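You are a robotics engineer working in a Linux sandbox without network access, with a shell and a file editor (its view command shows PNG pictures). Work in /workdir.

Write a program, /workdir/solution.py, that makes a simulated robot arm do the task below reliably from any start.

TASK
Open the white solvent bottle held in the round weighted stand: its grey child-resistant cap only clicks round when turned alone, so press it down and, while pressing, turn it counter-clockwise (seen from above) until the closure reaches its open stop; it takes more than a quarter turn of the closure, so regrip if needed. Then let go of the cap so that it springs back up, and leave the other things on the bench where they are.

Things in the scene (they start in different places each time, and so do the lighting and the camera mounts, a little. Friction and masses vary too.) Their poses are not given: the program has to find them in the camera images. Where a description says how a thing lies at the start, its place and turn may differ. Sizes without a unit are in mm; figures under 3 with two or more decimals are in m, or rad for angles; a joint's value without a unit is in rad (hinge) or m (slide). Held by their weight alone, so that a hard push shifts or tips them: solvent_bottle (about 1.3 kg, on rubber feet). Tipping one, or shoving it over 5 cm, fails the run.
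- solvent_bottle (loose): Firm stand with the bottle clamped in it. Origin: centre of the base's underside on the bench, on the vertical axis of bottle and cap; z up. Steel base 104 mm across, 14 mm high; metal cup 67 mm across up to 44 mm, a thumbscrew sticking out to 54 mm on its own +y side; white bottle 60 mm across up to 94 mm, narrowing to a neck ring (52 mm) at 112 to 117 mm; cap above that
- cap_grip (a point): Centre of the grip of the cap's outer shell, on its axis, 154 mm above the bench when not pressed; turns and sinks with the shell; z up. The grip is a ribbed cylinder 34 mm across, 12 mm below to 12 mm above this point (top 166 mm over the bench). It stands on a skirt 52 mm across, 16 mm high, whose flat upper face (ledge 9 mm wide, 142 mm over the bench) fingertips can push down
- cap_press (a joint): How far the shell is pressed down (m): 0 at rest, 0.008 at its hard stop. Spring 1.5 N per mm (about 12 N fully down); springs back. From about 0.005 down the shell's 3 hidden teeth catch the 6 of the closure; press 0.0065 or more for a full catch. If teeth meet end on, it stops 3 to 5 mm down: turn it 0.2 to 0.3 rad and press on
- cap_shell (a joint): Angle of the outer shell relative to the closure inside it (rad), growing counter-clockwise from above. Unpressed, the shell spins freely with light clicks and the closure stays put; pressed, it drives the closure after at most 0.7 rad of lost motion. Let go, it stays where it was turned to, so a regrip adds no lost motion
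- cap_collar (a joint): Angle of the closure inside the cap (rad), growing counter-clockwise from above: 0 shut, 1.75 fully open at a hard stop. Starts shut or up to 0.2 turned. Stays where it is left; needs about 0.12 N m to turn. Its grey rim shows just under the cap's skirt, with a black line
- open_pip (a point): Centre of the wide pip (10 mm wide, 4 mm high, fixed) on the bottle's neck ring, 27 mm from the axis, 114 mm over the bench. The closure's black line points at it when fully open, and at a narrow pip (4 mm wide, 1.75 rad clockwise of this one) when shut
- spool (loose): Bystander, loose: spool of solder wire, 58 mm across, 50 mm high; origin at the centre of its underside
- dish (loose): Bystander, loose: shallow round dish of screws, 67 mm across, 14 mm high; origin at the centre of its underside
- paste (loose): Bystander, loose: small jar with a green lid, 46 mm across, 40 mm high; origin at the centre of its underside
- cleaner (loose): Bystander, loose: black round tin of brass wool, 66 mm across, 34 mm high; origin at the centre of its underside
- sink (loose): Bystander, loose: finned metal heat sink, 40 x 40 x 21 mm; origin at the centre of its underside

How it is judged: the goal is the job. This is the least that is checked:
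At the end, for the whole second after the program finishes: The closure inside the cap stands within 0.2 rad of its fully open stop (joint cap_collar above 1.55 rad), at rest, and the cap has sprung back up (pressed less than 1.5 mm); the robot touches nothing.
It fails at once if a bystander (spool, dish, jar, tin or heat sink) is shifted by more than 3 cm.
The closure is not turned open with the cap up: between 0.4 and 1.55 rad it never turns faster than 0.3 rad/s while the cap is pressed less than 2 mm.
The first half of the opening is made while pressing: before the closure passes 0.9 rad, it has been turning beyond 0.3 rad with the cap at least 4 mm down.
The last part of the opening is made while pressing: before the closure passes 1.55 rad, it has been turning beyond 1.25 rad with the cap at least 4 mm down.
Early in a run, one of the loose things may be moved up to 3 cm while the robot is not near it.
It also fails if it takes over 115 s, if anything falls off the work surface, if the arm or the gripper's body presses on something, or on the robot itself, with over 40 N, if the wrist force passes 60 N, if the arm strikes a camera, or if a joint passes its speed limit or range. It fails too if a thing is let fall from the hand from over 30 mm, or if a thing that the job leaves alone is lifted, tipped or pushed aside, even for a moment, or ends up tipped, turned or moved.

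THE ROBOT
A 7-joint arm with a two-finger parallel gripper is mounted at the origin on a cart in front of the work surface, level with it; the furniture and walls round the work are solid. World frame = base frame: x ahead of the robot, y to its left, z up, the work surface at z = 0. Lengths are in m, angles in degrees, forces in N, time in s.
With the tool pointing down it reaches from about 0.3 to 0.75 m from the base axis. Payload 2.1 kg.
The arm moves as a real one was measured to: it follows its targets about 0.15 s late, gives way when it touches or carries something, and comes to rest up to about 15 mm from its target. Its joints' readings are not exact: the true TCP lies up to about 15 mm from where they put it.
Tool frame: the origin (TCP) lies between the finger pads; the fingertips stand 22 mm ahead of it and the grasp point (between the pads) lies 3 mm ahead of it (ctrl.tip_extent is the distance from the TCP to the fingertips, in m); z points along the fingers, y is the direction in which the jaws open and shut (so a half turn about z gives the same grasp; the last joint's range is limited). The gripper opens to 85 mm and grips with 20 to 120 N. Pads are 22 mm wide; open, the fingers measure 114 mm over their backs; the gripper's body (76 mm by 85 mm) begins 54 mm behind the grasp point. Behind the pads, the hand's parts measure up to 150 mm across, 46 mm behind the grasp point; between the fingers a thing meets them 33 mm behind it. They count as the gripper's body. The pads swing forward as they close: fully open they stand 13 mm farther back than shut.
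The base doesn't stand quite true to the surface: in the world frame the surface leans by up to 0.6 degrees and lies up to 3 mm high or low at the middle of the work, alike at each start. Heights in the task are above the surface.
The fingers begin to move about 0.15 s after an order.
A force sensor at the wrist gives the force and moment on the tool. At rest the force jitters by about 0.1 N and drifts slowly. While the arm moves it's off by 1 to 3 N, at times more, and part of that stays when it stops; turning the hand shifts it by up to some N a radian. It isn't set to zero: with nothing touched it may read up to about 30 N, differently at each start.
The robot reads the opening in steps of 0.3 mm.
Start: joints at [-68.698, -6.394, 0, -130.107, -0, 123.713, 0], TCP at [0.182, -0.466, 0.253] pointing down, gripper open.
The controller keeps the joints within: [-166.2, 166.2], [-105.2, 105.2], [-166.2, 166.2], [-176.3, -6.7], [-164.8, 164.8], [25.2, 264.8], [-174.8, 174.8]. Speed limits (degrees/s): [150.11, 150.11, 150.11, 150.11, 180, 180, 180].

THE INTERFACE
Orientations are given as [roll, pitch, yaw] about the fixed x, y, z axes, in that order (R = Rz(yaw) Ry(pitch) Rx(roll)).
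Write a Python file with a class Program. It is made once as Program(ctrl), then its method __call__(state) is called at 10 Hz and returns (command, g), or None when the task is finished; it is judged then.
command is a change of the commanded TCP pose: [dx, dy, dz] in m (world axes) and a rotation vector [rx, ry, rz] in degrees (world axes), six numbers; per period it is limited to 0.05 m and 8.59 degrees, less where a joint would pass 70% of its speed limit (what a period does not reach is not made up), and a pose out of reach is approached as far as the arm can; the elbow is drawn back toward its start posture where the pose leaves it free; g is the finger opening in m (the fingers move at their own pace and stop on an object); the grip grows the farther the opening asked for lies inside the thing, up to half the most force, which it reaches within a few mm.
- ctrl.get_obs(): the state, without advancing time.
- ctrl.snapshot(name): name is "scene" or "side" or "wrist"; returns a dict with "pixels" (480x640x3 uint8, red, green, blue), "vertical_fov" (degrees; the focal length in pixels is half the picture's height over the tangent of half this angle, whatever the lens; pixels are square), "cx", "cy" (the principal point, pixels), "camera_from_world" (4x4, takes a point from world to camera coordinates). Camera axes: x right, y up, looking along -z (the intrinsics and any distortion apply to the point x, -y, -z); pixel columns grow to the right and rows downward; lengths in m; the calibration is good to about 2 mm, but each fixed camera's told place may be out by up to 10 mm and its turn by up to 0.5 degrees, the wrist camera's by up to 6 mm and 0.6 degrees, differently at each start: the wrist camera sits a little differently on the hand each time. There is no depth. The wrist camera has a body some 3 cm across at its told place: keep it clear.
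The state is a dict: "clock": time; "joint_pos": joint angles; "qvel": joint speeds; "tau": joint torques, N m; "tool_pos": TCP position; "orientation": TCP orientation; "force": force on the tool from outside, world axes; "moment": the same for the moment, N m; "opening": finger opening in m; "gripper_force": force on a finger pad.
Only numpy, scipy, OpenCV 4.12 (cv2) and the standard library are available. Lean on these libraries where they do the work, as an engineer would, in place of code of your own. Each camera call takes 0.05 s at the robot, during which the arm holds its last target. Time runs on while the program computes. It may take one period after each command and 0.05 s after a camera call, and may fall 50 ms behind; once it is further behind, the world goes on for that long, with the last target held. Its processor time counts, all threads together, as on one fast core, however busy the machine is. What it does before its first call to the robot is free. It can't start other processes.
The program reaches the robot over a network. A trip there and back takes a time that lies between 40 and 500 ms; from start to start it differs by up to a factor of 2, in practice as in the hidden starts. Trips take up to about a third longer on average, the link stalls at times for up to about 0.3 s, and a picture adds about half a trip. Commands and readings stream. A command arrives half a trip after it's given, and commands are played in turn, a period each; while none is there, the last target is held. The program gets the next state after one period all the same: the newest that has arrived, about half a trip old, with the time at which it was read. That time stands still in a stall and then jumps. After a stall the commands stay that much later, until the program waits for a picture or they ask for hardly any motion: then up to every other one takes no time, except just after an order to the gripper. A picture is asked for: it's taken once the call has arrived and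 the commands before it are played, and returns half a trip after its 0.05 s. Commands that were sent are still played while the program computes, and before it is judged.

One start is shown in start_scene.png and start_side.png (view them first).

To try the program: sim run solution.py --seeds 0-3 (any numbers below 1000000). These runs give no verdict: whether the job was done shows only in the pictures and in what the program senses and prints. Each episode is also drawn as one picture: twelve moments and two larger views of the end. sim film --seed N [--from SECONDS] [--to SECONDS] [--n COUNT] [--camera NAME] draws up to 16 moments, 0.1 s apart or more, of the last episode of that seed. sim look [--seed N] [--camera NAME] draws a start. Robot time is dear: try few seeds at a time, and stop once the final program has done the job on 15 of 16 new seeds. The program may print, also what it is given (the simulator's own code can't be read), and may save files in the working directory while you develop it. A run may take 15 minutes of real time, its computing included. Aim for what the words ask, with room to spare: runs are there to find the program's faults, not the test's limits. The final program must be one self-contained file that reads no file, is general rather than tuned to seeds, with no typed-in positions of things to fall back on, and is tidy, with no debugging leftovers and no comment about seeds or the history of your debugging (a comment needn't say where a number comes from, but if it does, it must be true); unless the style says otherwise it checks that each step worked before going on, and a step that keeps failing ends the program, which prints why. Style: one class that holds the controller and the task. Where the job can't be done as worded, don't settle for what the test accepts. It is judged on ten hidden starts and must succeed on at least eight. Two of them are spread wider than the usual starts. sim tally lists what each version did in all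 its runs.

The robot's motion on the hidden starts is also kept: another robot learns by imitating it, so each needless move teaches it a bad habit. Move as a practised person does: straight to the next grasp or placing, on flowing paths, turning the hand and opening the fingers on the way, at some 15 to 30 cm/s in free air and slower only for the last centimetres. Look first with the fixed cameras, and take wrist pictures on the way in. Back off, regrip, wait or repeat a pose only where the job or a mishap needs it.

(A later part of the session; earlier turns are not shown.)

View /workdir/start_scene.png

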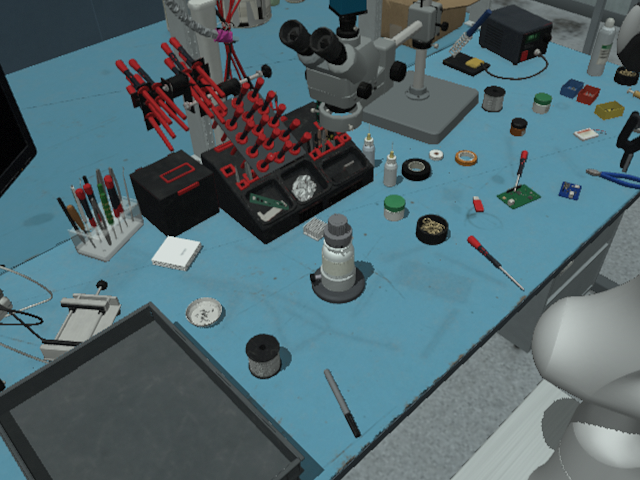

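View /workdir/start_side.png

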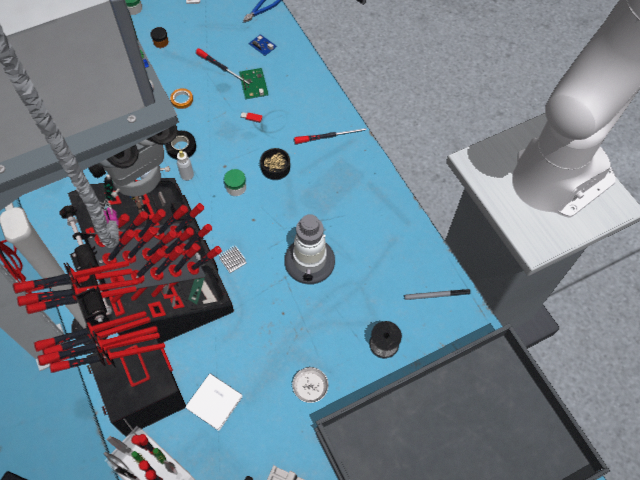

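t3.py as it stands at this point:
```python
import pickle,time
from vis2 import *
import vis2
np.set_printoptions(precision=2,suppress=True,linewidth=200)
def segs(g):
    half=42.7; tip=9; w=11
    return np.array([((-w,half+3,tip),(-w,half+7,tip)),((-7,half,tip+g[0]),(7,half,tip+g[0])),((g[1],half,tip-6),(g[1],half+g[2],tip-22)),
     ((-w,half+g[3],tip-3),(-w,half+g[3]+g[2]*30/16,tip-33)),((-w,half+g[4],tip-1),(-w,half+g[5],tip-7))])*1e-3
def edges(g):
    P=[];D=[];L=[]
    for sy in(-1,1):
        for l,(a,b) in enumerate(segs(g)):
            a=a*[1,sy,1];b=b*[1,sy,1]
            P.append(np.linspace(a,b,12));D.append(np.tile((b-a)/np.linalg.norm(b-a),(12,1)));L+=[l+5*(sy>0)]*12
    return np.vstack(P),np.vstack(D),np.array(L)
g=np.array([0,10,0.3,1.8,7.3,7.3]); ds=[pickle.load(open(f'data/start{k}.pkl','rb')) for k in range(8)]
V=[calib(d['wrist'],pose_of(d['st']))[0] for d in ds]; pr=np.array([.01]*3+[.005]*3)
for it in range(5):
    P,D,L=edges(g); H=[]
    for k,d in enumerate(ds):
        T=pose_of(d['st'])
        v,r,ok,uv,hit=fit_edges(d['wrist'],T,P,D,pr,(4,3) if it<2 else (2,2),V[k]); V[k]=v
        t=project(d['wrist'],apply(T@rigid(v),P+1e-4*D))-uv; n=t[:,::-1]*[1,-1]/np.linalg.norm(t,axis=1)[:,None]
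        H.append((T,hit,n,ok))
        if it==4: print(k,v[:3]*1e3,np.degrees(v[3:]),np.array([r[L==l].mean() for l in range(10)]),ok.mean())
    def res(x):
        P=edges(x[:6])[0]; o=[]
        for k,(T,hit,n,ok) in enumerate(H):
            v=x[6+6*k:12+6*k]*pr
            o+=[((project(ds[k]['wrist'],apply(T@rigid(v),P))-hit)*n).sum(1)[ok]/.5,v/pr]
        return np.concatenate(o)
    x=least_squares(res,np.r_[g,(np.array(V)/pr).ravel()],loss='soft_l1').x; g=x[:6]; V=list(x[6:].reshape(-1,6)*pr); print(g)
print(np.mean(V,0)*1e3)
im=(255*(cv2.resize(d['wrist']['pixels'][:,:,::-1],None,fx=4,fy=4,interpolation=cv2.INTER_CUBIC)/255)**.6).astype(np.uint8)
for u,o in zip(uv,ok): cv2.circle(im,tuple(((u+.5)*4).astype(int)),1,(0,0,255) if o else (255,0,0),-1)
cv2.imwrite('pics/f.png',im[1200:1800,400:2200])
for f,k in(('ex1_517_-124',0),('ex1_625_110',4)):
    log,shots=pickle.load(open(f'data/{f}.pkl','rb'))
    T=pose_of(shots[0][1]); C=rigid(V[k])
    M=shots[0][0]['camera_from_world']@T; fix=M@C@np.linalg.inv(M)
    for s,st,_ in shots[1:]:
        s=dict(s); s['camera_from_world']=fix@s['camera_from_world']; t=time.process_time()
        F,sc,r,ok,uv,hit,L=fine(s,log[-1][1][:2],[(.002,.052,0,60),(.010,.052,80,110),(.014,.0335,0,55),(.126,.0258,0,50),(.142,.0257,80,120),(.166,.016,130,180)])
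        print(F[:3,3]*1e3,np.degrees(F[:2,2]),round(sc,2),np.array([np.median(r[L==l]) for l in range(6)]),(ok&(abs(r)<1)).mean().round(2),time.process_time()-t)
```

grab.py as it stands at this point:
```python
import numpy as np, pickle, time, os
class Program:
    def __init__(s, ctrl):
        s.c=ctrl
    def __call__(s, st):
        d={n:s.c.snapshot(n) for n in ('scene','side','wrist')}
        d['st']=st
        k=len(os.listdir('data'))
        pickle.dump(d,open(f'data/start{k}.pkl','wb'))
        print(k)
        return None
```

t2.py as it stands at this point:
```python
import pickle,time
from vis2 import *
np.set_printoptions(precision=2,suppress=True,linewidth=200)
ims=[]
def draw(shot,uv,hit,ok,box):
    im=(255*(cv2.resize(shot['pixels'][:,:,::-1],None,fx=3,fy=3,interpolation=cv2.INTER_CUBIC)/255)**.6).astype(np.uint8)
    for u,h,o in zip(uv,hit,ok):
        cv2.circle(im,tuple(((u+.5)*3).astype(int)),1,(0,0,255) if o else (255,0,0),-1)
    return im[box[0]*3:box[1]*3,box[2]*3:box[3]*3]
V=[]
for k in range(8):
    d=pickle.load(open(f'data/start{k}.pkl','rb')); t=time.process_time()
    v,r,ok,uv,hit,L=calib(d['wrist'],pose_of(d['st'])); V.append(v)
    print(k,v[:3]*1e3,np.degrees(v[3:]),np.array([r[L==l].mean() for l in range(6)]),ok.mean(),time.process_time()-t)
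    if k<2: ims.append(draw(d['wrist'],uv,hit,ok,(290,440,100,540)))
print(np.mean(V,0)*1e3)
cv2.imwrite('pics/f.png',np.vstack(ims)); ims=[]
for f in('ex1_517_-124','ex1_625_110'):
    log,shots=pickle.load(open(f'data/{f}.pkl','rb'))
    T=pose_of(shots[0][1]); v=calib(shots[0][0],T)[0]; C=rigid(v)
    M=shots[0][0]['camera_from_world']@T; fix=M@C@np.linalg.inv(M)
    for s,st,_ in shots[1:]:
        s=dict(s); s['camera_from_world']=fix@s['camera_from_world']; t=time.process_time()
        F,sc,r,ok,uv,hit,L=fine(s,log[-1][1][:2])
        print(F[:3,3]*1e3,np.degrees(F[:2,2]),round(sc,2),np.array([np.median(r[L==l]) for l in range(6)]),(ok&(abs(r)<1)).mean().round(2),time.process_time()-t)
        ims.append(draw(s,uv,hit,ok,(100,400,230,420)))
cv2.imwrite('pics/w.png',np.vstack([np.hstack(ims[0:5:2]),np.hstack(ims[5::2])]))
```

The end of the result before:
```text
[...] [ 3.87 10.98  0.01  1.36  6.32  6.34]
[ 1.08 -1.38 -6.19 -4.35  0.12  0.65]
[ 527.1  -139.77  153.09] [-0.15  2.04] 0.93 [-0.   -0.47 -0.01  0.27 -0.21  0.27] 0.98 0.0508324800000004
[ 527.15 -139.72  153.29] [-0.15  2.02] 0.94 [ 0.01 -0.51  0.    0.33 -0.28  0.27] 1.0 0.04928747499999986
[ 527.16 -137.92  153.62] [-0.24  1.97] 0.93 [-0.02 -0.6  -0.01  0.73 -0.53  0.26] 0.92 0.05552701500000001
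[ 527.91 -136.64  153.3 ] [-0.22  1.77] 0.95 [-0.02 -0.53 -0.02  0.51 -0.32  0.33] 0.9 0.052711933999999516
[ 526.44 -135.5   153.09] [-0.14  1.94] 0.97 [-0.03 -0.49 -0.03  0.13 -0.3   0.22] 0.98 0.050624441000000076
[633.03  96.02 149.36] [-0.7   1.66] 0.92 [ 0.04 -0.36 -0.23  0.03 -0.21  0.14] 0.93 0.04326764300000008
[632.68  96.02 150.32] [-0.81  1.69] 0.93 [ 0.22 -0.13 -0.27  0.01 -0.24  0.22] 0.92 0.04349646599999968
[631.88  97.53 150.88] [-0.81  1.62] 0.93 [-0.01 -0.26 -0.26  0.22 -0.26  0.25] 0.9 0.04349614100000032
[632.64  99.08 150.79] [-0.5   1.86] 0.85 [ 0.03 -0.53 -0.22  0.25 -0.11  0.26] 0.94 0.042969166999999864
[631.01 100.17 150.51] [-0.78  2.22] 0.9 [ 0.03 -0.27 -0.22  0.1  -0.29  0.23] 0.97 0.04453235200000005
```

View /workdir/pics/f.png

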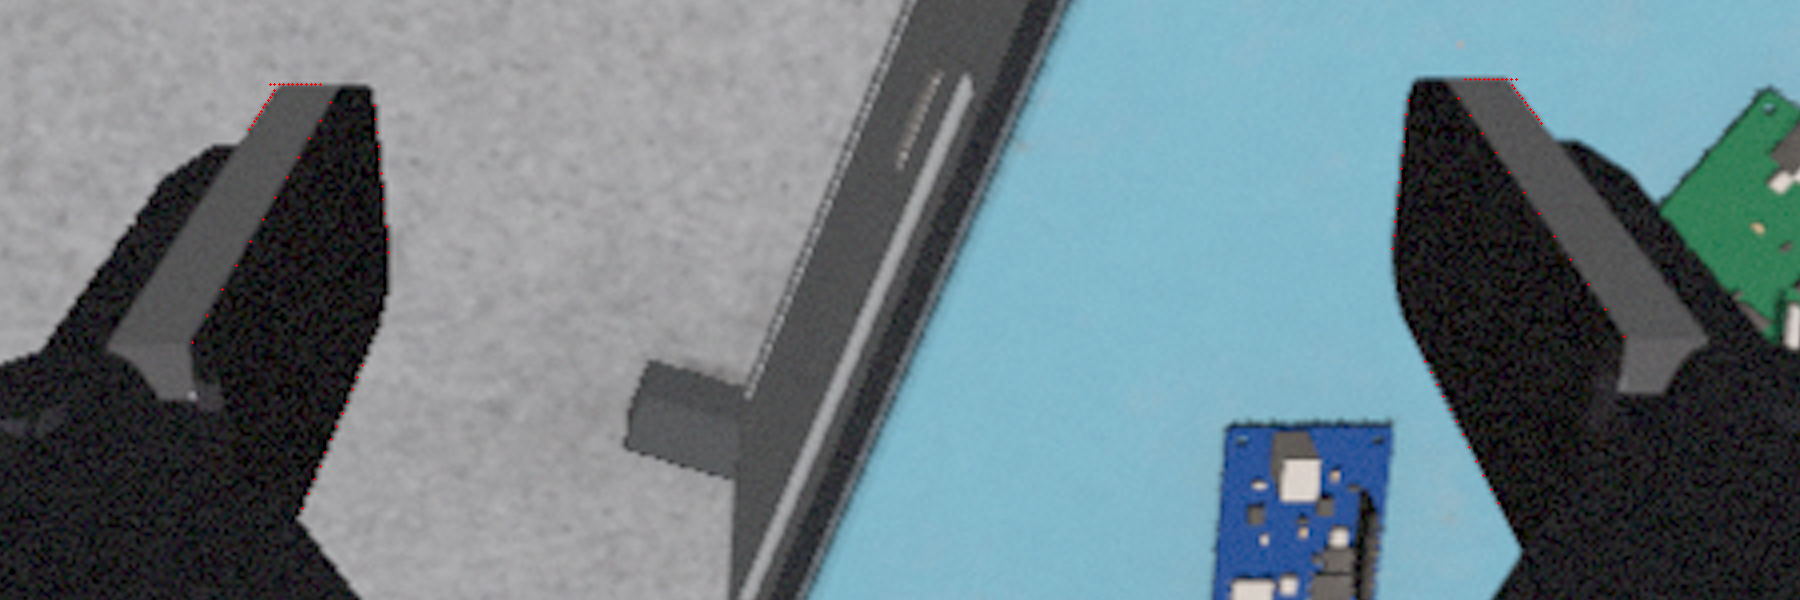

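```bash
cd /workdir; python3 - <<'E'
s=open('t3.py').read()
s=s.replace("((-7,half,tip+g[0]),(7,half,tip+g[0])),((g[1],half,tip-6),(g[1],half+g[2],tip-22))","((-7,half,tip),(7,half,tip)),((g[1],half+g[0],tip-6),(g[1],half+g[0]+g[2],tip-22))").replace("[0,10,0.3,1.8,7.3,7.3]","[1.2,11,0,2.6,7.6,7.6]")
s=s.replace("return np.concatenate(o)","return np.concatenate(o+[[(x[1]-11)*10]])")
open('t3.py','w').write(s)
E
python3 t3.py
```

```text
[ 0.94 10.93  0.02  2.65  7.75  7.78]
[ 0.92 10.95  0.02  2.65  7.76  7.79]
[ 0.91 10.94  0.03  2.63  7.75  7.78]
[ 0.92 10.95  0.03  2.64  7.77  7.78]
0 [ 5.66 -3.44 -3.84] [-0.82 -0.04 -0.07] [ 0.11  0.25  0.05 -0.08 -0.16  0.09  0.36 -0.05 -0.08 -0.15] 1.0
1 [ 4.87  2.69 -2.91] [-0.35  0.06 -0.1 ] [ 0.06  0.15  0.06 -0.08 -0.11  0.01  0.07 -0.02  0.   -0.09] 1.0
2 [ 2.   -1.68 -4.41] [-0.46 -0.02  0.16] [ 0.17  0.28 -0.03 -0.06 -0.18  0.16  0.59 -0.05 -0.1  -0.18] 1.0
3 [ 7.04 -2.17 -1.33] [ 0.02 -0.01  0.33] [ 0.12  0.19 -0.06  0.03 -0.17  0.12  0.31  0.05 -0.11 -0.25] 1.0
4 [ 1.43 -1.51  2.7 ] [-0.46  0.05 -0.11] [ 0.1   0.25  0.01 -0.11 -0.12  0.08  0.29 -0.09 -0.03 -0.15] 1.0
5 [-1.65 -2.89  0.69] [-0.22 -0.03  0.39] [ 0.2   0.29 -0.03 -0.04 -0.17  0.15  0.32 -0.15 -0.05 -0.12] 1.0
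6 [ 2.5  -3.32 -6.45] [-0.56  0.03 -0.02] [ 0.17  0.32 -0.02 -0.1  -0.17  0.05  0.22 -0.02 -0.08 -0.08] 1.0
7 [ 2.59  0.35 -3.54] [-0.12  0.18 -0.33] [ 0.13  0.21 -0.05 -0.08 -0.07 -0.01  0.07 -0.01  0.1  -0.14] 1.0
[ 0.92 10.96  0.03  2.65  7.76  7.78]
[ 3.05 -1.5  -2.4  -7.08  0.67  0.87]
[ 526.42 -137.72  156.89] [-0.38  1.9 ] 0.98 [ 0.01 -0.5   0.01  0.24 -0.24  0.25] 1.0 0.049204845999999414
[ 526.48 -137.73  157.02] [-0.37  1.86] 0.98 [-0.01 -0.45 -0.04  0.53 -0.23  0.25] 0.97 0.043018015000000354
[ 526.46 -136.1   157.31] [-0.44  1.8 ] 0.99 [-0.   -0.53 -0.01  0.68 -0.52  0.29] 0.91 0.05263814100000008
[ 525.98 -137.2   156.87] [-0.11  1.55] 0.96 [ 0.02 -0.49  0.01  0.52 -0.24  0.39] 0.91 0.053907185999999996
[ 526.8 -137.6  156.7] [0.04 2.03] 0.53 [ 0.   -0.52 -0.01  0.19 -0.39  0.26] 0.97 0.04821136499999934
[632.43  97.7  153.18] [-0.88  1.64] 0.98 [ 0.07 -0.29 -0.21  0.14 -0.23  0.04] 0.94 0.04442042700000037
[632.07  97.86 154.2 ] [-1.01  1.67] 0.99 [ 0.13 -0.23 -0.25  0.01 -0.02  0.23] 0.9 0.040195188000000215
[631.31  99.35 154.71] [-1.   1.6] 0.97 [ 0.01 -0.26 -0.25  0.24 -0.25  0.25] 0.88 0.04301357099999947
[630.81  98.66 154.78] [-0.52  1.7 ] 0.87 [ 0.01 -0.48 -0.25  0.04  0.02  0.27] 0.94 0.04188824900000032
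[633.97  79.18 152.8 ] [ 0.37 -4.94] 0.46 [ 0.16 -0.18 -2.06  0.14 -0.32 -0.04] 0.55 0.04802770399999989
```

```bash
cd /workdir; cat > solution.py <<'E'
"""Open the child-resistant cap of the solvent bottle: look, grip, press, turn to the stop, let go."""
import cv2
import numpy as np
from scipy import ndimage
from scipy.optimize import least_squares
from scipy.spatial.transform import Rotation

PERIOD = 0.1
UP = np.array([0.0, 0.0, 1.0])

# Stand, bottle and cap as stacked cylinders: (bottom, top, radius).
CYLINDERS = [(0.0, 0.014, 0.052), (0.014, 0.044, 0.0335), (0.044, 0.098, 0.030),
             (0.098, 0.142, 0.026), (0.142, 0.166, 0.017)]
# Their rims that show clearly to the wrist camera: (height, radius, from, to), the arc given in
# degrees to either side of the direction toward the camera.
RIMS = [(0.002, 0.052, 0, 60), (0.010, 0.052, 80, 110), (0.014, 0.0335, 0, 55),
        (0.126, 0.0258, 0, 50), (0.142, 0.0257, 80, 120), (0.166, 0.016, 130, 180)]
# Straight edges of a fully open finger pad: end points in the tool frame, mm.
PAD_EDGES = [((-11, 45.7, 9), (-11, 49.7, 9)), ((-7, 42.7, 9), (7, 42.7, 9)),
             ((11, 43.6, 3), (11, 43.6, -13)), ((-11, 45.35, 6), (-11, 45.35, -24)),
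             ((-11, 50.45, 8), (-11, 50.45, 2))]

GRIP_HEIGHT = 0.154      # centre of the cap's grip over the bench
GRIP_WIDTH = 0.034
TCP_OVER_GRIP = 0.011    # leaves the fingertips just over the skirt's ledge
LOOK_HEIGHT = 0.222      # TCP height for the wrist picture
OPEN, READY, SHUT = 0.085, 0.056, 0.028
TRAVEL_SPEED = 0.27

PRESS_FORCE = 16.0       # the spring takes 12 N at the hard stop
CATCH_DEPTH = 0.0065
SHORTEST_TRAVEL = 1.55   # rad that the closure has to go, at least and at most
LONGEST_TRAVEL = 1.75
LOST_MOTION = 1.0        # rad, teeth meeting end on included
TURN_SPEED = 1.0         # rad/s
DRIVE_TORQUE = 0.07      # N m: the teeth have taken up the closure
STOP_TORQUE = 0.40       # N m: the closure is at its stop
ATTEMPTS = 3


class Program:
    class StepFailed(Exception):
        pass

    def __init__(self, ctrl):
        self.ctrl = ctrl
        self.state = ctrl.get_obs()
        self.position = np.array(self.state["tool_pos"], float)    # commanded pose
        self.rotation = self.tool_rotation()
        self.opening = OPEN
        self.sent = [(self.position, self.rotation)]
        self.delay = 5                                             # periods from order to reading
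        self.mount_fix = np.eye(4)
        self.steps = self.task()

    def __call__(self, state):
        self.state = state
        return next(self.steps, None)

    # ---------------------------------------------------------------- task

    def task(self):
        try:
            spot = yield from self.survey()
        except self.StepFailed as why:
            print(f"Giving up: {why}")
            return
        self.start_rotation = self.rotation
        self.turned_before = False
        for attempt in range(1, ATTEMPTS + 1):
            try:
                yield from self.travel(spot + LOOK_HEIGHT * UP)
                grip, rotation = yield from self.sight_cap(spot)
                spot = grip * [1, 1, 0]
                yield from self.reach_cap(grip, rotation)
                yield from self.grip_cap()
                yield from self.press_cap()
                yield from self.turn_cap()
                yield from self.let_go()
                print("Done: the closure is at its open stop and the cap is released.")
                return
            except self.StepFailed as why:
                print(f"Attempt {attempt} failed: {why}")
                yield from self.back_off()
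        print("Giving up: the cap could not be opened.")

    def survey(self):
        """Find the bottle with the fixed cameras; calibrate the wrist camera and time the link."""
        for _ in range(ATTEMPTS):
            began = self.ctrl.get_obs()["clock"]
            shots = [self.ctrl.snapshot(name) for name in ("scene", "side", "wrist")]
            self.state = self.ctrl.get_obs()
            trip = ((self.state["clock"] - began) / len(shots) - 0.05) / 1.5
            self.delay = int(np.clip(round((trip + 0.23) / PERIOD), 3, 9))
            spot, match = self.find_bottle(shots[:2])
            pad_match = self.calibrate_wrist(shots[2])
            if match > 0.5 and pad_match > 0.7:
                return spot
            yield self.command()
        raise self.StepFailed(f"bottle (match {match:.2f}) or pads ({pad_match:.2f}) not made out")

    def travel(self, goal):
        """One sweep at constant height that dips to the goal at its end."""
        start = self.position
        corner = np.r_[goal[:2], max(start[2], goal[2])]
        turn = (self.start_rotation * self.rotation.inv()).as_rotvec()
        first = self.rotation
        duration = max(np.linalg.norm(goal - start) / TRAVEL_SPEED + 0.6, np.linalg.norm(turn) + 0.6)
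        for u in self.ease(duration, 0.6):
            position = start + u * (corner - start) + u ** 4 * (goal - corner)
            yield self.command(position, Rotation.from_rotvec(u * turn) * first)

    def sight_cap(self, spot):
        """The TCP pose for the grip, from a wrist picture."""
        for _ in range(ATTEMPTS):
            shot = self.ctrl.snapshot("wrist")
            self.state = self.ctrl.get_obs()
            centre, axis, match = self.locate_cap(shot, spot)
            if match > 0.65 and axis[2] > np.cos(np.radians(6)):
                # The bottle stands upright, so its seeming lean is the error of the hand's reading.
                lean = Rotation.align_vectors([axis], [UP])[0]
                tcp = self.state["tool_pos"]
                grip = tcp + lean.inv().apply(centre - tcp) + TCP_OVER_GRIP * UP
                square = Rotation.align_vectors([-axis], [self.rotation.apply(UP)])[0]
                return grip, square * self.rotation
            spot = (spot + centre * [1, 1, 0]) / 2
            yield from self.glide(spot + (self.position[2] + 0.01) * UP, self.rotation, 0.6)
        raise self.StepFailed(f"the wrist camera does not make out the cap (match {match:.2f})")

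    def reach_cap(self, grip, rotation):
        """Come down round the cap, taking out the arm's standing error on the way."""
        start, first = self.position, self.rotation
        turn = (rotation * first.inv()).as_rotvec()
        offset = np.linalg.norm((grip - start)[:2])
        across = self.ease(0.5 + offset / 0.12, 0.3)
        down = np.r_[np.zeros(max(len(across) - 6, 0)), self.ease(1.0, 0.4)]
        bias = np.zeros(6)
        self.opening = READY
        for k in range(len(down) + 30):
            a, d = across[min(k, len(across) - 1)], down[min(k, len(down) - 1)]
            gain = np.full(6, 0.35 * (k >= self.delay))
            gain[2] *= k >= len(down) + self.delay - 2
            gain[5] = 0
            bias += gain * (self.pose_error(*self.sent[-self.delay]) - bias)
            position = start + [a, a, d] * (grip - start) - bias[:3]
            yield self.command(position, Rotation.from_rotvec(a * turn - bias[3:]) * first)
            if k == self.delay:
                free_force = self.state["force"]
            if k > self.delay and np.linalg.norm(self.state["force"] - free_force) > 8:
                raise self.StepFailed("the fingers met something on the way down")
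            error = self.pose_error(grip, rotation)
            miss = max(np.hypot(*error[:2]) / 0.001, abs(error[2]) / 0.003,
                       np.hypot(*error[3:5]) / np.radians(0.8))
            if k >= len(down) - 1 and miss < 1 + 0.06 * (k - len(down)):
                self.axis = -rotation.apply(UP)
                return
        raise self.StepFailed("the hand does not settle round the cap")

    def grip_cap(self):
        self.opening = SHUT
        readings = []
        for _ in range(25):
            if self.state["opening"] > GRIP_WIDTH + 0.006 or not readings:
                readings.append(np.r_[self.state["force"], self.state["moment"]])
            yield self.command()
            if self.state["gripper_force"] > 15:
                break
        self.tare = np.mean(readings[-3:], axis=0)
        self.rest_command = self.position
        self.rest_height = self.state["tool_pos"][2]
        if self.state["gripper_force"] <= 15 or abs(self.state["opening"] - GRIP_WIDTH) > 0.004:
            raise self.StepFailed(f"no grip on the cap (opening {self.state['opening']:.3f} m)")

    def press_cap(self):
        for u in np.diff(self.ease(0.7, 0.3), prepend=0):
            yield self.command(self.position - 0.014 * u * UP)
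        for _ in range(40):
            yield self.command(self.position + self.pressing_step())
            if self.load()[2] > PRESS_FORCE - 3:
                return
        raise self.StepFailed("the cap does not push back when pressed")

    def turn_cap(self):
        first = self.tool_rotation()
        ordered, speed, engaged, loaded = 0.0, 0.0, None, 0
        angle, last = 0.0, first
        for _ in range(300):
            now = self.tool_rotation()
            angle += (now * last.inv()).as_rotvec() @ self.axis
            last = now
            torque = -self.load()[3:] @ self.axis
            loaded = loaded + 1 if torque > DRIVE_TORQUE else 0
            if loaded == 1:
                onset = angle
            if loaded == 3 and engaged is None:
                engaged = onset
            if torque > STOP_TORQUE:
                self.windup = ordered - angle
                print(f"stop at {angle:.2f}, engaged {engaged}")
                return
            if angle > LOST_MOTION + LONGEST_TRAVEL + 0.3:
                raise self.StepFailed("no stop was felt")
            safe = (engaged or 0.0) + SHORTEST_TRAVEL - 0.08
            room = max(safe, angle + np.radians(5)) - ordered
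            speed = np.clip(min(np.sqrt(4 * max(room, 0)), room / PERIOD / 2), 0, min(speed + 0.25, TURN_SPEED))
            ordered += speed * PERIOD
            yield self.command(self.position + self.pressing_step(),
                               Rotation.from_rotvec(speed * PERIOD * self.axis) * self.rotation)
        raise self.StepFailed("the turn does not get on")

    def let_go(self):
        unwound = Rotation.from_rotvec(-self.windup * self.axis) * self.rotation
        yield from self.glide(np.r_[self.position[:2], self.rest_command[2] - 0.002], unwound, 0.6)
        yield from self.back_off()

    def back_off(self):
        self.opening = OPEN
        for _ in range(3):
            yield self.command()
        yield from self.glide(np.r_[self.position[:2], LOOK_HEIGHT], self.rotation, 0.7)

    # ---------------------------------------------------------------- motion and touch

    def command(self, position=None, rotation=None):
        """The order that takes the commanded pose to the given one."""
        position = self.position if position is None else position
        rotation = self.rotation if rotation is None else rotation
        step = np.r_[position - self.position, (rotation * self.rotation.inv()).as_rotvec(degrees=True)]
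        self.position, self.rotation = position, rotation
        self.sent.append((position, rotation))
        return step, self.opening

    def glide(self, position, rotation, duration):
        start, first = self.position, self.rotation
        turn = (rotation * first.inv()).as_rotvec()
        for u in self.ease(duration, duration / 2):
            yield self.command(start + u * (position - start), Rotation.from_rotvec(u * turn) * first)

    @staticmethod
    def ease(duration, ramp):
        """Share of the way after each period, speeding up and slowing down smoothly."""
        count = int(np.ceil(duration / PERIOD - 1e-6))
        t = (np.arange(count) + 0.5) * PERIOD
        speed = np.sin(np.pi / 2 * np.minimum(np.minimum(t, t[::-1]) / ramp, 1)) ** 2
        return np.cumsum(speed) / speed.sum()

    def tool_rotation(self):
        return Rotation.from_euler("xyz", self.state["orientation"], degrees=True)

    def pose_error(self, position, rotation):
        return np.r_[self.state["tool_pos"] - position, (self.tool_rotation() * rotation.inv()).as_rotvec()]

    def load(self):
        """Force and moment on the tool since the fingers closed."""
        return np.r_[self.state["force"], self.state["moment"]] - self.tare

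    def pressing_step(self):
        pending = self.sent[-self.delay][0][2] - self.position[2]
        expected = self.load()[2] + 1200 * pending
        return UP * np.clip(0.25 * (expected - PRESS_FORCE) / 1200, -0.0015, 0.0015)

    # ---------------------------------------------------------------- vision

    def find_bottle(self, shots):
        """Where on the bench the bottle's outline fits both fixed pictures, and how well."""
        xs, ys = np.arange(0.28, 0.80, 0.005), np.arange(-0.42, 0.42, 0.005)
        maps = [self.outline_scores(shot, xs, ys) for shot in shots]
        # The cameras' told poses disagree by up to a few cells.
        joint = sum(ndimage.maximum_filter(scores, 7) for scores in maps)
        near = ndimage.maximum_filter(joint == joint.max(), 7)
        peaks = [np.unravel_index((scores * near).argmax(), near.shape) for scores in maps]
        return np.mean([(xs[i], ys[j], 0.0) for i, j in peaks], axis=0), joint.max() / len(maps)

    def locate_cap(self, shot, spot):
        """Centre of the cap's grip, the bottle's axis and the share of its rims seen."""
        shot = dict(shot, camera_from_world=self.mount_fix @ shot["camera_from_world"])
        xs, ys = spot[:2, None] + np.arange(-0.06, 0.061, 0.002)
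        scores = self.outline_scores(shot, xs, ys)
        i, j = np.unravel_index(scores.argmax(), scores.shape)
        frame = self.rigid([xs[i], ys[j], GRIP_HEIGHT, 0, 0, 0])
        toward = np.linalg.inv(shot["camera_from_world"])[:3, 3] - frame[:3, 3]
        points = []
        for height, radius, begin, end in RIMS:
            arc = np.radians(np.arange(begin + 1.5, end, 3))
            points.append(self.ring(height - GRIP_HEIGHT, radius,
                                    np.arctan2(toward[1], toward[0]) + np.r_[arc, -arc]))
        points = np.vstack(points)
        frame, match = self.fit_edges(shot, frame, points, np.cross(UP, points),
                                      np.array([0.02] * 5 + [1e-4]), (12, 8, 5, 3, 2))
        return frame[:3, 3], frame[:3, 2], match

    def calibrate_wrist(self, shot):
        """Correct the wrist camera's told mount by where it sees the open pads."""
        ends = 1e-3 * np.vstack([PAD_EDGES, np.multiply(PAD_EDGES, [1, -1, 1])])
        points = np.vstack([np.linspace(a, b, 12) for a, b in ends])
        tangents = np.repeat(ends[:, 1] - ends[:, 0], 12, axis=0)
        tool = self.rigid(np.r_[self.state["tool_pos"], self.tool_rotation().as_rotvec()])
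        grey = cv2.GaussianBlur(np.log(shot["pixels"].mean(axis=2, dtype=np.float32) + 25), (0, 0), 2)
        edges = np.hypot(cv2.Sobel(grey, -1, 1, 0), cv2.Sobel(grey, -1, 0, 1))
        span = np.arange(-0.011, 0.0111, 0.001)
        shifts = np.stack(np.meshgrid(span, span, span[::2]), axis=-1).reshape(-1, 3)
        pixels = self.project(shot, self.apply(tool, shifts[:, None] + points[::3]))
        shift = shifts[self.sample(edges, pixels).mean(axis=1).argmax()]
        seen, match = self.fit_edges(shot, tool @ self.rigid(np.r_[shift, 0, 0, 0]), points, tangents,
                                     np.array([0.01] * 3 + [0.005] * 3), (5, 3, 2))
        camera = shot["camera_from_world"]
        self.mount_fix = camera @ seen @ np.linalg.inv(camera @ tool)
        return match

    def outline_scores(self, shot, xs, ys):
        """For each place on the bench: share of the bottle's outline with blue mat only outside it."""
        rgb = cv2.GaussianBlur(shot["pixels"], (3, 3), 0).astype(np.float32)
        blue = (rgb[..., 2] - rgb[..., 0]) / (rgb[..., 2] + rgb[..., 0] + 60)
        solid = np.clip(2 - 2.5 * blue / float(np.percentile(blue[::4, ::4], 80)), 0, 1)
        places = np.stack(np.meshgrid(xs, ys, [0.0], indexing="ij"), axis=-1).reshape(-1, 3)
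        middle = places.mean(axis=0)
        angles = np.linspace(0, 2 * np.pi, 16, endpoint=False)
        body = np.zeros(solid.shape, np.uint8)
        inner, outer = [], []
        for bottom, top, radius in CYLINDERS:
            rims = [np.vstack([self.ring(z, radius + grow, angles) for z in (bottom, top)])
                    for grow in (0, -0.004, 0.007)]
            hull = cv2.convexHull(self.project(shot, middle + rims[0]).round().astype(np.int32))
            cv2.fillConvexPoly(body, hull, 255)
            inner.append(rims[1])
            outer.append(rims[2])
        inner, outer = np.vstack(inner), np.vstack(outer)
        on_outline = self.sample(body, self.project(shot, middle + outer[None]))[0] == 0
        # The probes turn about the bottle's axis with the direction it is seen from.
        bearing = (np.linalg.inv(shot["camera_from_world"])[:3, 3] - places) @ [1, 1j, 0]
        turn = np.exp(1j * np.angle(bearing / bearing.mean()))[:, None]

        def solid_at(probes):
            flat = turn * (probes @ [1, 1j, 0])
            offsets = np.stack(np.broadcast_arrays(flat.real, flat.imag, probes[:, 2]), axis=-1)
            return self.sample(solid, self.project(shot, places[:, None] + offsets))

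        fits = solid_at(inner[on_outline]) * (1 - solid_at(outer[on_outline]))
        return fits.mean(axis=1).reshape(len(xs), len(ys))

    def fit_edges(self, shot, frame, points, tangents, spread, reaches):
        """Move a frame until its model points lie on the picture's edges; also the share that do."""
        picture = cv2.GaussianBlur(np.log(shot["pixels"].astype(np.float32) + 25), (0, 0), 0.8)
        rows = np.arange(len(points))
        move = np.zeros(6)

        def pixels(move, points=points):
            return self.project(shot, self.apply(frame @ self.rigid(move), points))

        for reach in reaches:
            at = pixels(move)
            along = pixels(move, points + 0.01 * tangents) - at
            normals = along[:, ::-1] * [1, -1] / np.linalg.norm(along, axis=1, keepdims=True)
            steps = np.arange(-reach, reach + 0.01, 0.25)
            lines = at[:, None] + steps[:, None] * normals[:, None]
            half = 0.5 * normals[:, None]
            contrast = np.linalg.norm(
                self.sample(picture, lines + half) - self.sample(picture, lines - half), axis=2)
            best = (contrast * np.exp(-0.5 * (steps / reach) ** 2)).argmax(axis=1)
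            found = (contrast[rows, best] > 0.04) & (abs(steps[best]) < reach)
            hits = lines[rows, best]

            def misses(move):
                return ((pixels(move) - hits) * normals).sum(axis=1)[found]

            move = least_squares(lambda m: np.r_[np.arcsinh(misses(m) / 0.7), m / spread], move,
                                 x_scale=spread, loss="soft_l1", max_nfev=12).x
        return frame @ self.rigid(move), np.sum(abs(misses(move)) < 1.2) / len(points)

    @classmethod
    def project(cls, shot, points):
        seen = cls.apply(shot["camera_from_world"], points)
        focal = shot["pixels"].shape[0] / 2 / np.tan(np.radians(shot["vertical_fov"]) / 2)
        return seen[..., :2] / seen[..., 2:] * [-focal, focal] + [shot["cx"], shot["cy"]]

    @staticmethod
    def sample(picture, pixels):
        return cv2.remap(picture, pixels.astype(np.float32), None, cv2.INTER_LINEAR,
                         borderMode=cv2.BORDER_REPLICATE)

    @staticmethod
    def ring(height, radius, angles):
        return np.c_[radius * np.cos(angles), radius * np.sin(angles), np.full(len(angles), height)]

    @staticmethod
    def rigid(move):
        """Transform from a shift and a rotation vector."""
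        transform = np.eye(4)
        transform[:3, :3] = Rotation.from_rotvec(move[3:]).as_matrix()
        transform[:3, 3] = move[:3]
        return transform

    @staticmethod
    def apply(transform, points):
        return points @ transform[:3, :3].T + transform[:3, 3]
E
cat > wrap.txt <<'E'


import pickle
Base=Program
class Rec:
    def __init__(s,c): s.c=c; s.shots=[]
    def get_obs(s): return s.c.get_obs()
    def snapshot(s,n):
        a=s.c.snapshot(n); s.shots.append((n,a,s.c.get_obs())); return a
class Program(Base):
    def __init__(s,c):
        s.log=[]; s.notes={}; super().__init__(Rec(c))
    def locate_cap(s,shot,spot):
        r=super().locate_cap(shot,spot); print('cap',(r[0]*1e3).round(1),np.degrees(r[1][:2]).round(2),round(r[2],2),'spot',spot.round(3),'delay',s.delay); s.notes.setdefault('cap',r); return r
    def reach_cap(s,g,r):
        s.notes['grip']=(g,r); return super().reach_cap(g,r)
    def __call__(s,st):
        r=super().__call__(st)
        g=s.steps; name=''
        if r is not None: name=g.gi_yieldfrom.__name__ if g.gi_yieldfrom else ''
        s.log.append((name,st,s.position,s.rotation,s.opening))
        if r is None:
            s.ctrl.snapshot('wrist'); s.locate_cap(s.ctrl.shots[-1][1],s.position*[1,1,0]); s.ctrl.snapshot('scene')
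            f='data/run_%d_%d.pkl'%tuple(s.notes['cap'][0][:2]*1e3); print(f)
            pickle.dump(dict(log=s.log,shots=s.ctrl.shots,notes=s.notes,tare=getattr(s,'tare',None),fix=s.mount_fix),open(f,'wb'))
        return r
E
cat > show.py <<'E'
import pickle,sys,numpy as np
from scipy.spatial.transform import Rotation as R
d=pickle.load(open(sys.argv[1],'rb')); g,r=d['notes']['grip']; step=int(sys.argv[2]) if len(sys.argv)>2 else 1
f=lambda v,p=1,w=5:' '.join(f'{x:{w}.{p}f}' for x in v)
ax=-r.apply([0,0,1])
def ang(q):
    t=np.cross(ax,-q.apply([0,0,1])); x=(r.inv()*q).apply([1,0,0]); return np.r_[np.degrees(t[:2]),(-np.degrees(np.arctan2(x[1],x[0]))+90)%360-90]
print('phase t | cmd xyz | cmd tilt,turn | meas xyz | meas tilt,turn | F | M | open gf')
for i,(n,st,p,q,o) in enumerate(d['log']):
    if n=='travel' or (n=='turn_cap' and i%step): continue
    m=R.from_euler('xyz',st['orientation'],degrees=True); w=np.r_[st['force'],st['moment']]-d['tare']
    print(n[:5],'%5.2f'%st['clock'],'|',f((p-g)*1e3),'|',f(ang(q)),'|',f((st['tool_pos']-g)*1e3),'|',f(ang(m)),'|',f(w[:3]),'|',f(w[3:],2),'| %.1f %.0f'%(st['opening']*1e3,st['gripper_force']))
E
cat > stress.py <<'E'
import pickle,time,numpy as np
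from solution import *
class C:
    def __init__(s,st): s.st=st
    def get_obs(s): return s.st
for k in range(8):
    d=pickle.load(open(f'data/start{k}.pkl','rb')); p=Program(C(d['st'])); t=time.process_time()
    print(p.find_bottle([d['scene'],d['side']]),p.calibrate_wrist(d['wrist']),(p.mount_fix[:3,3]*1e3).round(1),time.process_time()-t)
rng=np.random.default_rng(0)
for f in('ex1_517_-124','ex1_625_110'):
    log,shots=pickle.load(open(f'data/{f}.pkl','rb')); p=Program(C(shots[0][1])); p.calibrate_wrist(shots[0][0])
    for s,st,_ in shots[1:]:
        c0,a0,m0=p.locate_cap(s,log[-1][1]*[1,1,0]); out=[]
        for i in range(15):
            X=p.rigid(np.r_[c0,0,0,0])@p.rigid(np.r_[0,0,rng.uniform(-.015,.015),rng.uniform(-.035,.035,2),0])@p.rigid(np.r_[-c0,0,0,0])
            c,a,m=p.locate_cap(dict(s,camera_from_world=s['camera_from_world']@X),np.r_[c0[:2]+rng.uniform(-.035,.035,2),0])
            out.append((np.linalg.norm(p.apply(X,c)-c0)*1e3,m))
        out=np.array(out); print((c0*1e3).round(1),round(m0,2),'bad',out[out[:,0]>1].round(2).tolist())
E
python3 stress.py
```

```text
(array([ 0.5175, -0.125 ,  0.    ]), np.float32(0.78400636)) 1.0 [ 5.2 -6.5  2.1] 0.9003788
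(array([ 0.54, -0.01,  0.  ]), np.float32(0.9349122)) 1.0 [-2.  -5.2  1.3] 0.7930480669999997
(array([ 0.4525, -0.1475,  0.    ]), np.float32(0.8894299)) 1.0 [ 2.9 -3.1  3.8] 0.7808567759999998
(array([0.59  , 0.0125, 0.    ]), np.float32(0.791435)) 0.9916666666666667 [ 2.5 -7.1 -0.8] 0.7678339140000001
(array([0.625, 0.11 , 0.   ]), np.float32(0.90691423)) 0.9916666666666667 [ 2.2 -0.3 -3. ] 0.7621380359999996
(array([ 0.5025, -0.04  ,  0.    ]), np.float32(0.9480294)) 1.0 [ 3.6  2.  -0.2] 0.775921887
(array([ 0.505 , -0.0425,  0.    ]), np.float32(0.92398155)) 1.0 [ 4.3 -4.1  5.5] 0.7661298320000007
(array([0.545, 0.015, 0.   ]), np.float32(0.89491624)) 1.0 [-0.4 -2.8  2.5] 0.7820049219999996
[ 526.4 -137.7  156.9] 1.0 bad []
[ 526.5 -137.6  157. ] 1.0 bad [[17.45, 0.59]]
[ 526.4 -135.9  157.5] 0.96 bad [[8.97, 0.64], [9.03, 0.73]]
[ 525.9 -137.2  157. ] 0.95 bad []
[ 526.8 -137.6  156.8] 0.99 bad []
[632.4  97.7 153.1] 0.94 bad [[3.74, 0.7]]
[632.   97.8 154.1] 0.91 bad [[3.37, 0.73]]
[631.2  99.4 154.7] 0.89 bad [[6.55, 0.65]]
[630.8  98.6 154.7] 0.95 bad [[3.26, 0.65], [3.89, 0.69], [2.95, 0.65], [8.54, 0.44]]
[631.4  98.3 154.3] 0.98 bad []
```

```bash
cd /workdir; python3 - <<'E'
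s=open('solution.py').read()
s=s.replace('''        frame, match = self.fit_edges(shot, frame, points, np.cross(UP, points),
                                      np.array([0.02] * 5 + [1e-4]), (12, 8, 5, 3, 2))
        return frame[:3, 3], frame[:3, 2], match
''','''        best, match = frame, 0.0
        for lean in 0.03 * np.array([(0, 0, 0), (1, 0, 0), (-1, 0, 0), (0, 1, 0), (0, -1, 0)]):
            guess = frame @ self.rigid(np.r_[np.cross(lean, GRIP_HEIGHT / 2 * UP), lean])
            fitted, share = self.fit_edges(shot, guess, points, np.cross(UP, points),
                                           np.array([0.02] * 5 + [1e-4]), (12, 8, 5, 3, 2))
            if share > match:
                best, match = fitted, share
            if match > 0.87:
                break
        return best[:3, 3], best[:3, 2], match
''')
s=s.replace("match > 0.65 and axis","match > 0.77 and axis")
s=s.replace('''    @classmethod
    def project(cls, shot, points):
        seen = cls.apply(shot["camera_from_world"], points)
        focal = shot["pixels"].shape[0] / 2 / np.tan(np.radians(shot["vertical_fov"]) / 2)
        return seen[..., :2] / seen[..., 2:] * [-focal, focal] + [shot["cx"], shot["cy"]]
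''','''    @staticmethod
    def project(shot, points):
        focal = shot["pixels"].shape[0] / 2 / np.tan(np.radians(shot["vertical_fov"]) / 2)
        lens = np.array([[focal, 0, -shot["cx"]], [0, -focal, -shot["cy"]], [0, 0, -1]])
        pixels = cv2.perspectiveTransform(points.reshape(1, -1, 3), lens @ shot["camera_from_world"][:3])
        return pixels.reshape(*points.shape[:-1], 2)
''')
s=s.replace("        return points @ transform[:3, :3].T + transform[:3, 3]","        return cv2.transform(points.reshape(1, -1, 3), transform[:3]).reshape(points.shape)")
s=s.replace("np.arange(0.28, 0.80, 0.005), np.arange(-0.42, 0.42, 0.005)","np.arange(0.28, 0.80, 0.006), np.arange(-0.42, 0.42, 0.006)")
s=s.replace('''bearing = (np.linalg.inv(shot["camera_from_world"])[:3, 3] - places) @ [1, 1j, 0]''','''eye = np.linalg.inv(shot["camera_from_world"])[:3, 3]
        bearing = (eye[0] - places[:, 0]) + 1j * (eye[1] - places[:, 1])''')
s=s.replace("(probes @ [1, 1j, 0])","(probes[:, 0] + 1j * probes[:, 1])")
open('solution.py','w').write(s)
E
python3 stress.py; cat solution.py wrap.txt > dev.py; sim run dev.py --seeds 0
```

```text
(array([ 0.52 , -0.126,  0.   ]), np.float32(0.776179)) 1.0 [ 5.2 -6.5  2.1] 0.1186983330000001
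(array([ 0.541, -0.009,  0.   ]), np.float32(0.94042444)) 1.0 [-2.  -5.2  1.3] 0.09139490800000005
(array([ 0.451, -0.147,  0.   ]), np.float32(0.8335568)) 1.0 [ 2.9 -3.1  3.8] 0.08943189299999998
(array([0.592, 0.012, 0.   ]), np.float32(0.83883345)) 0.9916666666666667 [ 2.5 -7.1 -0.8] 0.09081297600000005
(array([0.625, 0.111, 0.   ]), np.float32(0.8503431)) 0.9916666666666667 [ 2.2 -0.3 -3. ] 0.09209034399999982
(array([ 0.502, -0.042,  0.   ]), np.float32(0.93142116)) 1.0 [ 3.6  2.  -0.2] 0.08517876400000013
(array([ 0.505, -0.042,  0.   ]), np.float32(0.90038073)) 1.0 [ 4.3 -4.1  5.5] 0.08502455900000006
(array([0.544, 0.015, 0.   ]), np.float32(0.8408812)) 1.0 [-0.4 -2.8  2.5] 0.08896957200000011
[ 526.4 -137.7  156.9] 1.0 bad []
[ 526.5 -137.6  157. ] 1.0 bad []
[ 526.4 -135.9  157.5] 0.96 bad [[9.12, 0.74]]
[ 525.9 -137.2  157. ] 0.95 bad []
[ 526.8 -137.6  156.8] 0.99 bad []
[632.4  97.7 153.1] 0.94 bad []
[632.   97.8 154.1] 0.91 bad []
[631.2  99.4 154.7] 0.89 bad []
[630.8  98.6 154.7] 0.95 bad []
[631.4  98.3 154.3] 0.98 bad []
seed 0: ran (17.4 s, 0.15 s of it while the program computed)
  peaks (forces smoothed over 0.04 s; joint_speed as a share of its limit): {'wrist_N': 16.77, 'joint_speed': 0.32}
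  printed:
    cap [ 526.3 -136.7  157.3] [-0.39  1.88] 0.99 spot [ 0.52  -0.126  0.   ] delay 4
    stop at 1.74, engaged 0.07027639465406392
    Done: the closure is at its open stop and the cap is released.
    cap [ 525.7 -137.6  156.3] [0.1 1.8] 0.99 spot [ 0.524 -0.132  0.   ] delay 4
    data/run_526_-136.pkl
seed 0 drawn, picture: /workdir/pics/film_11_0.png
1 run
```

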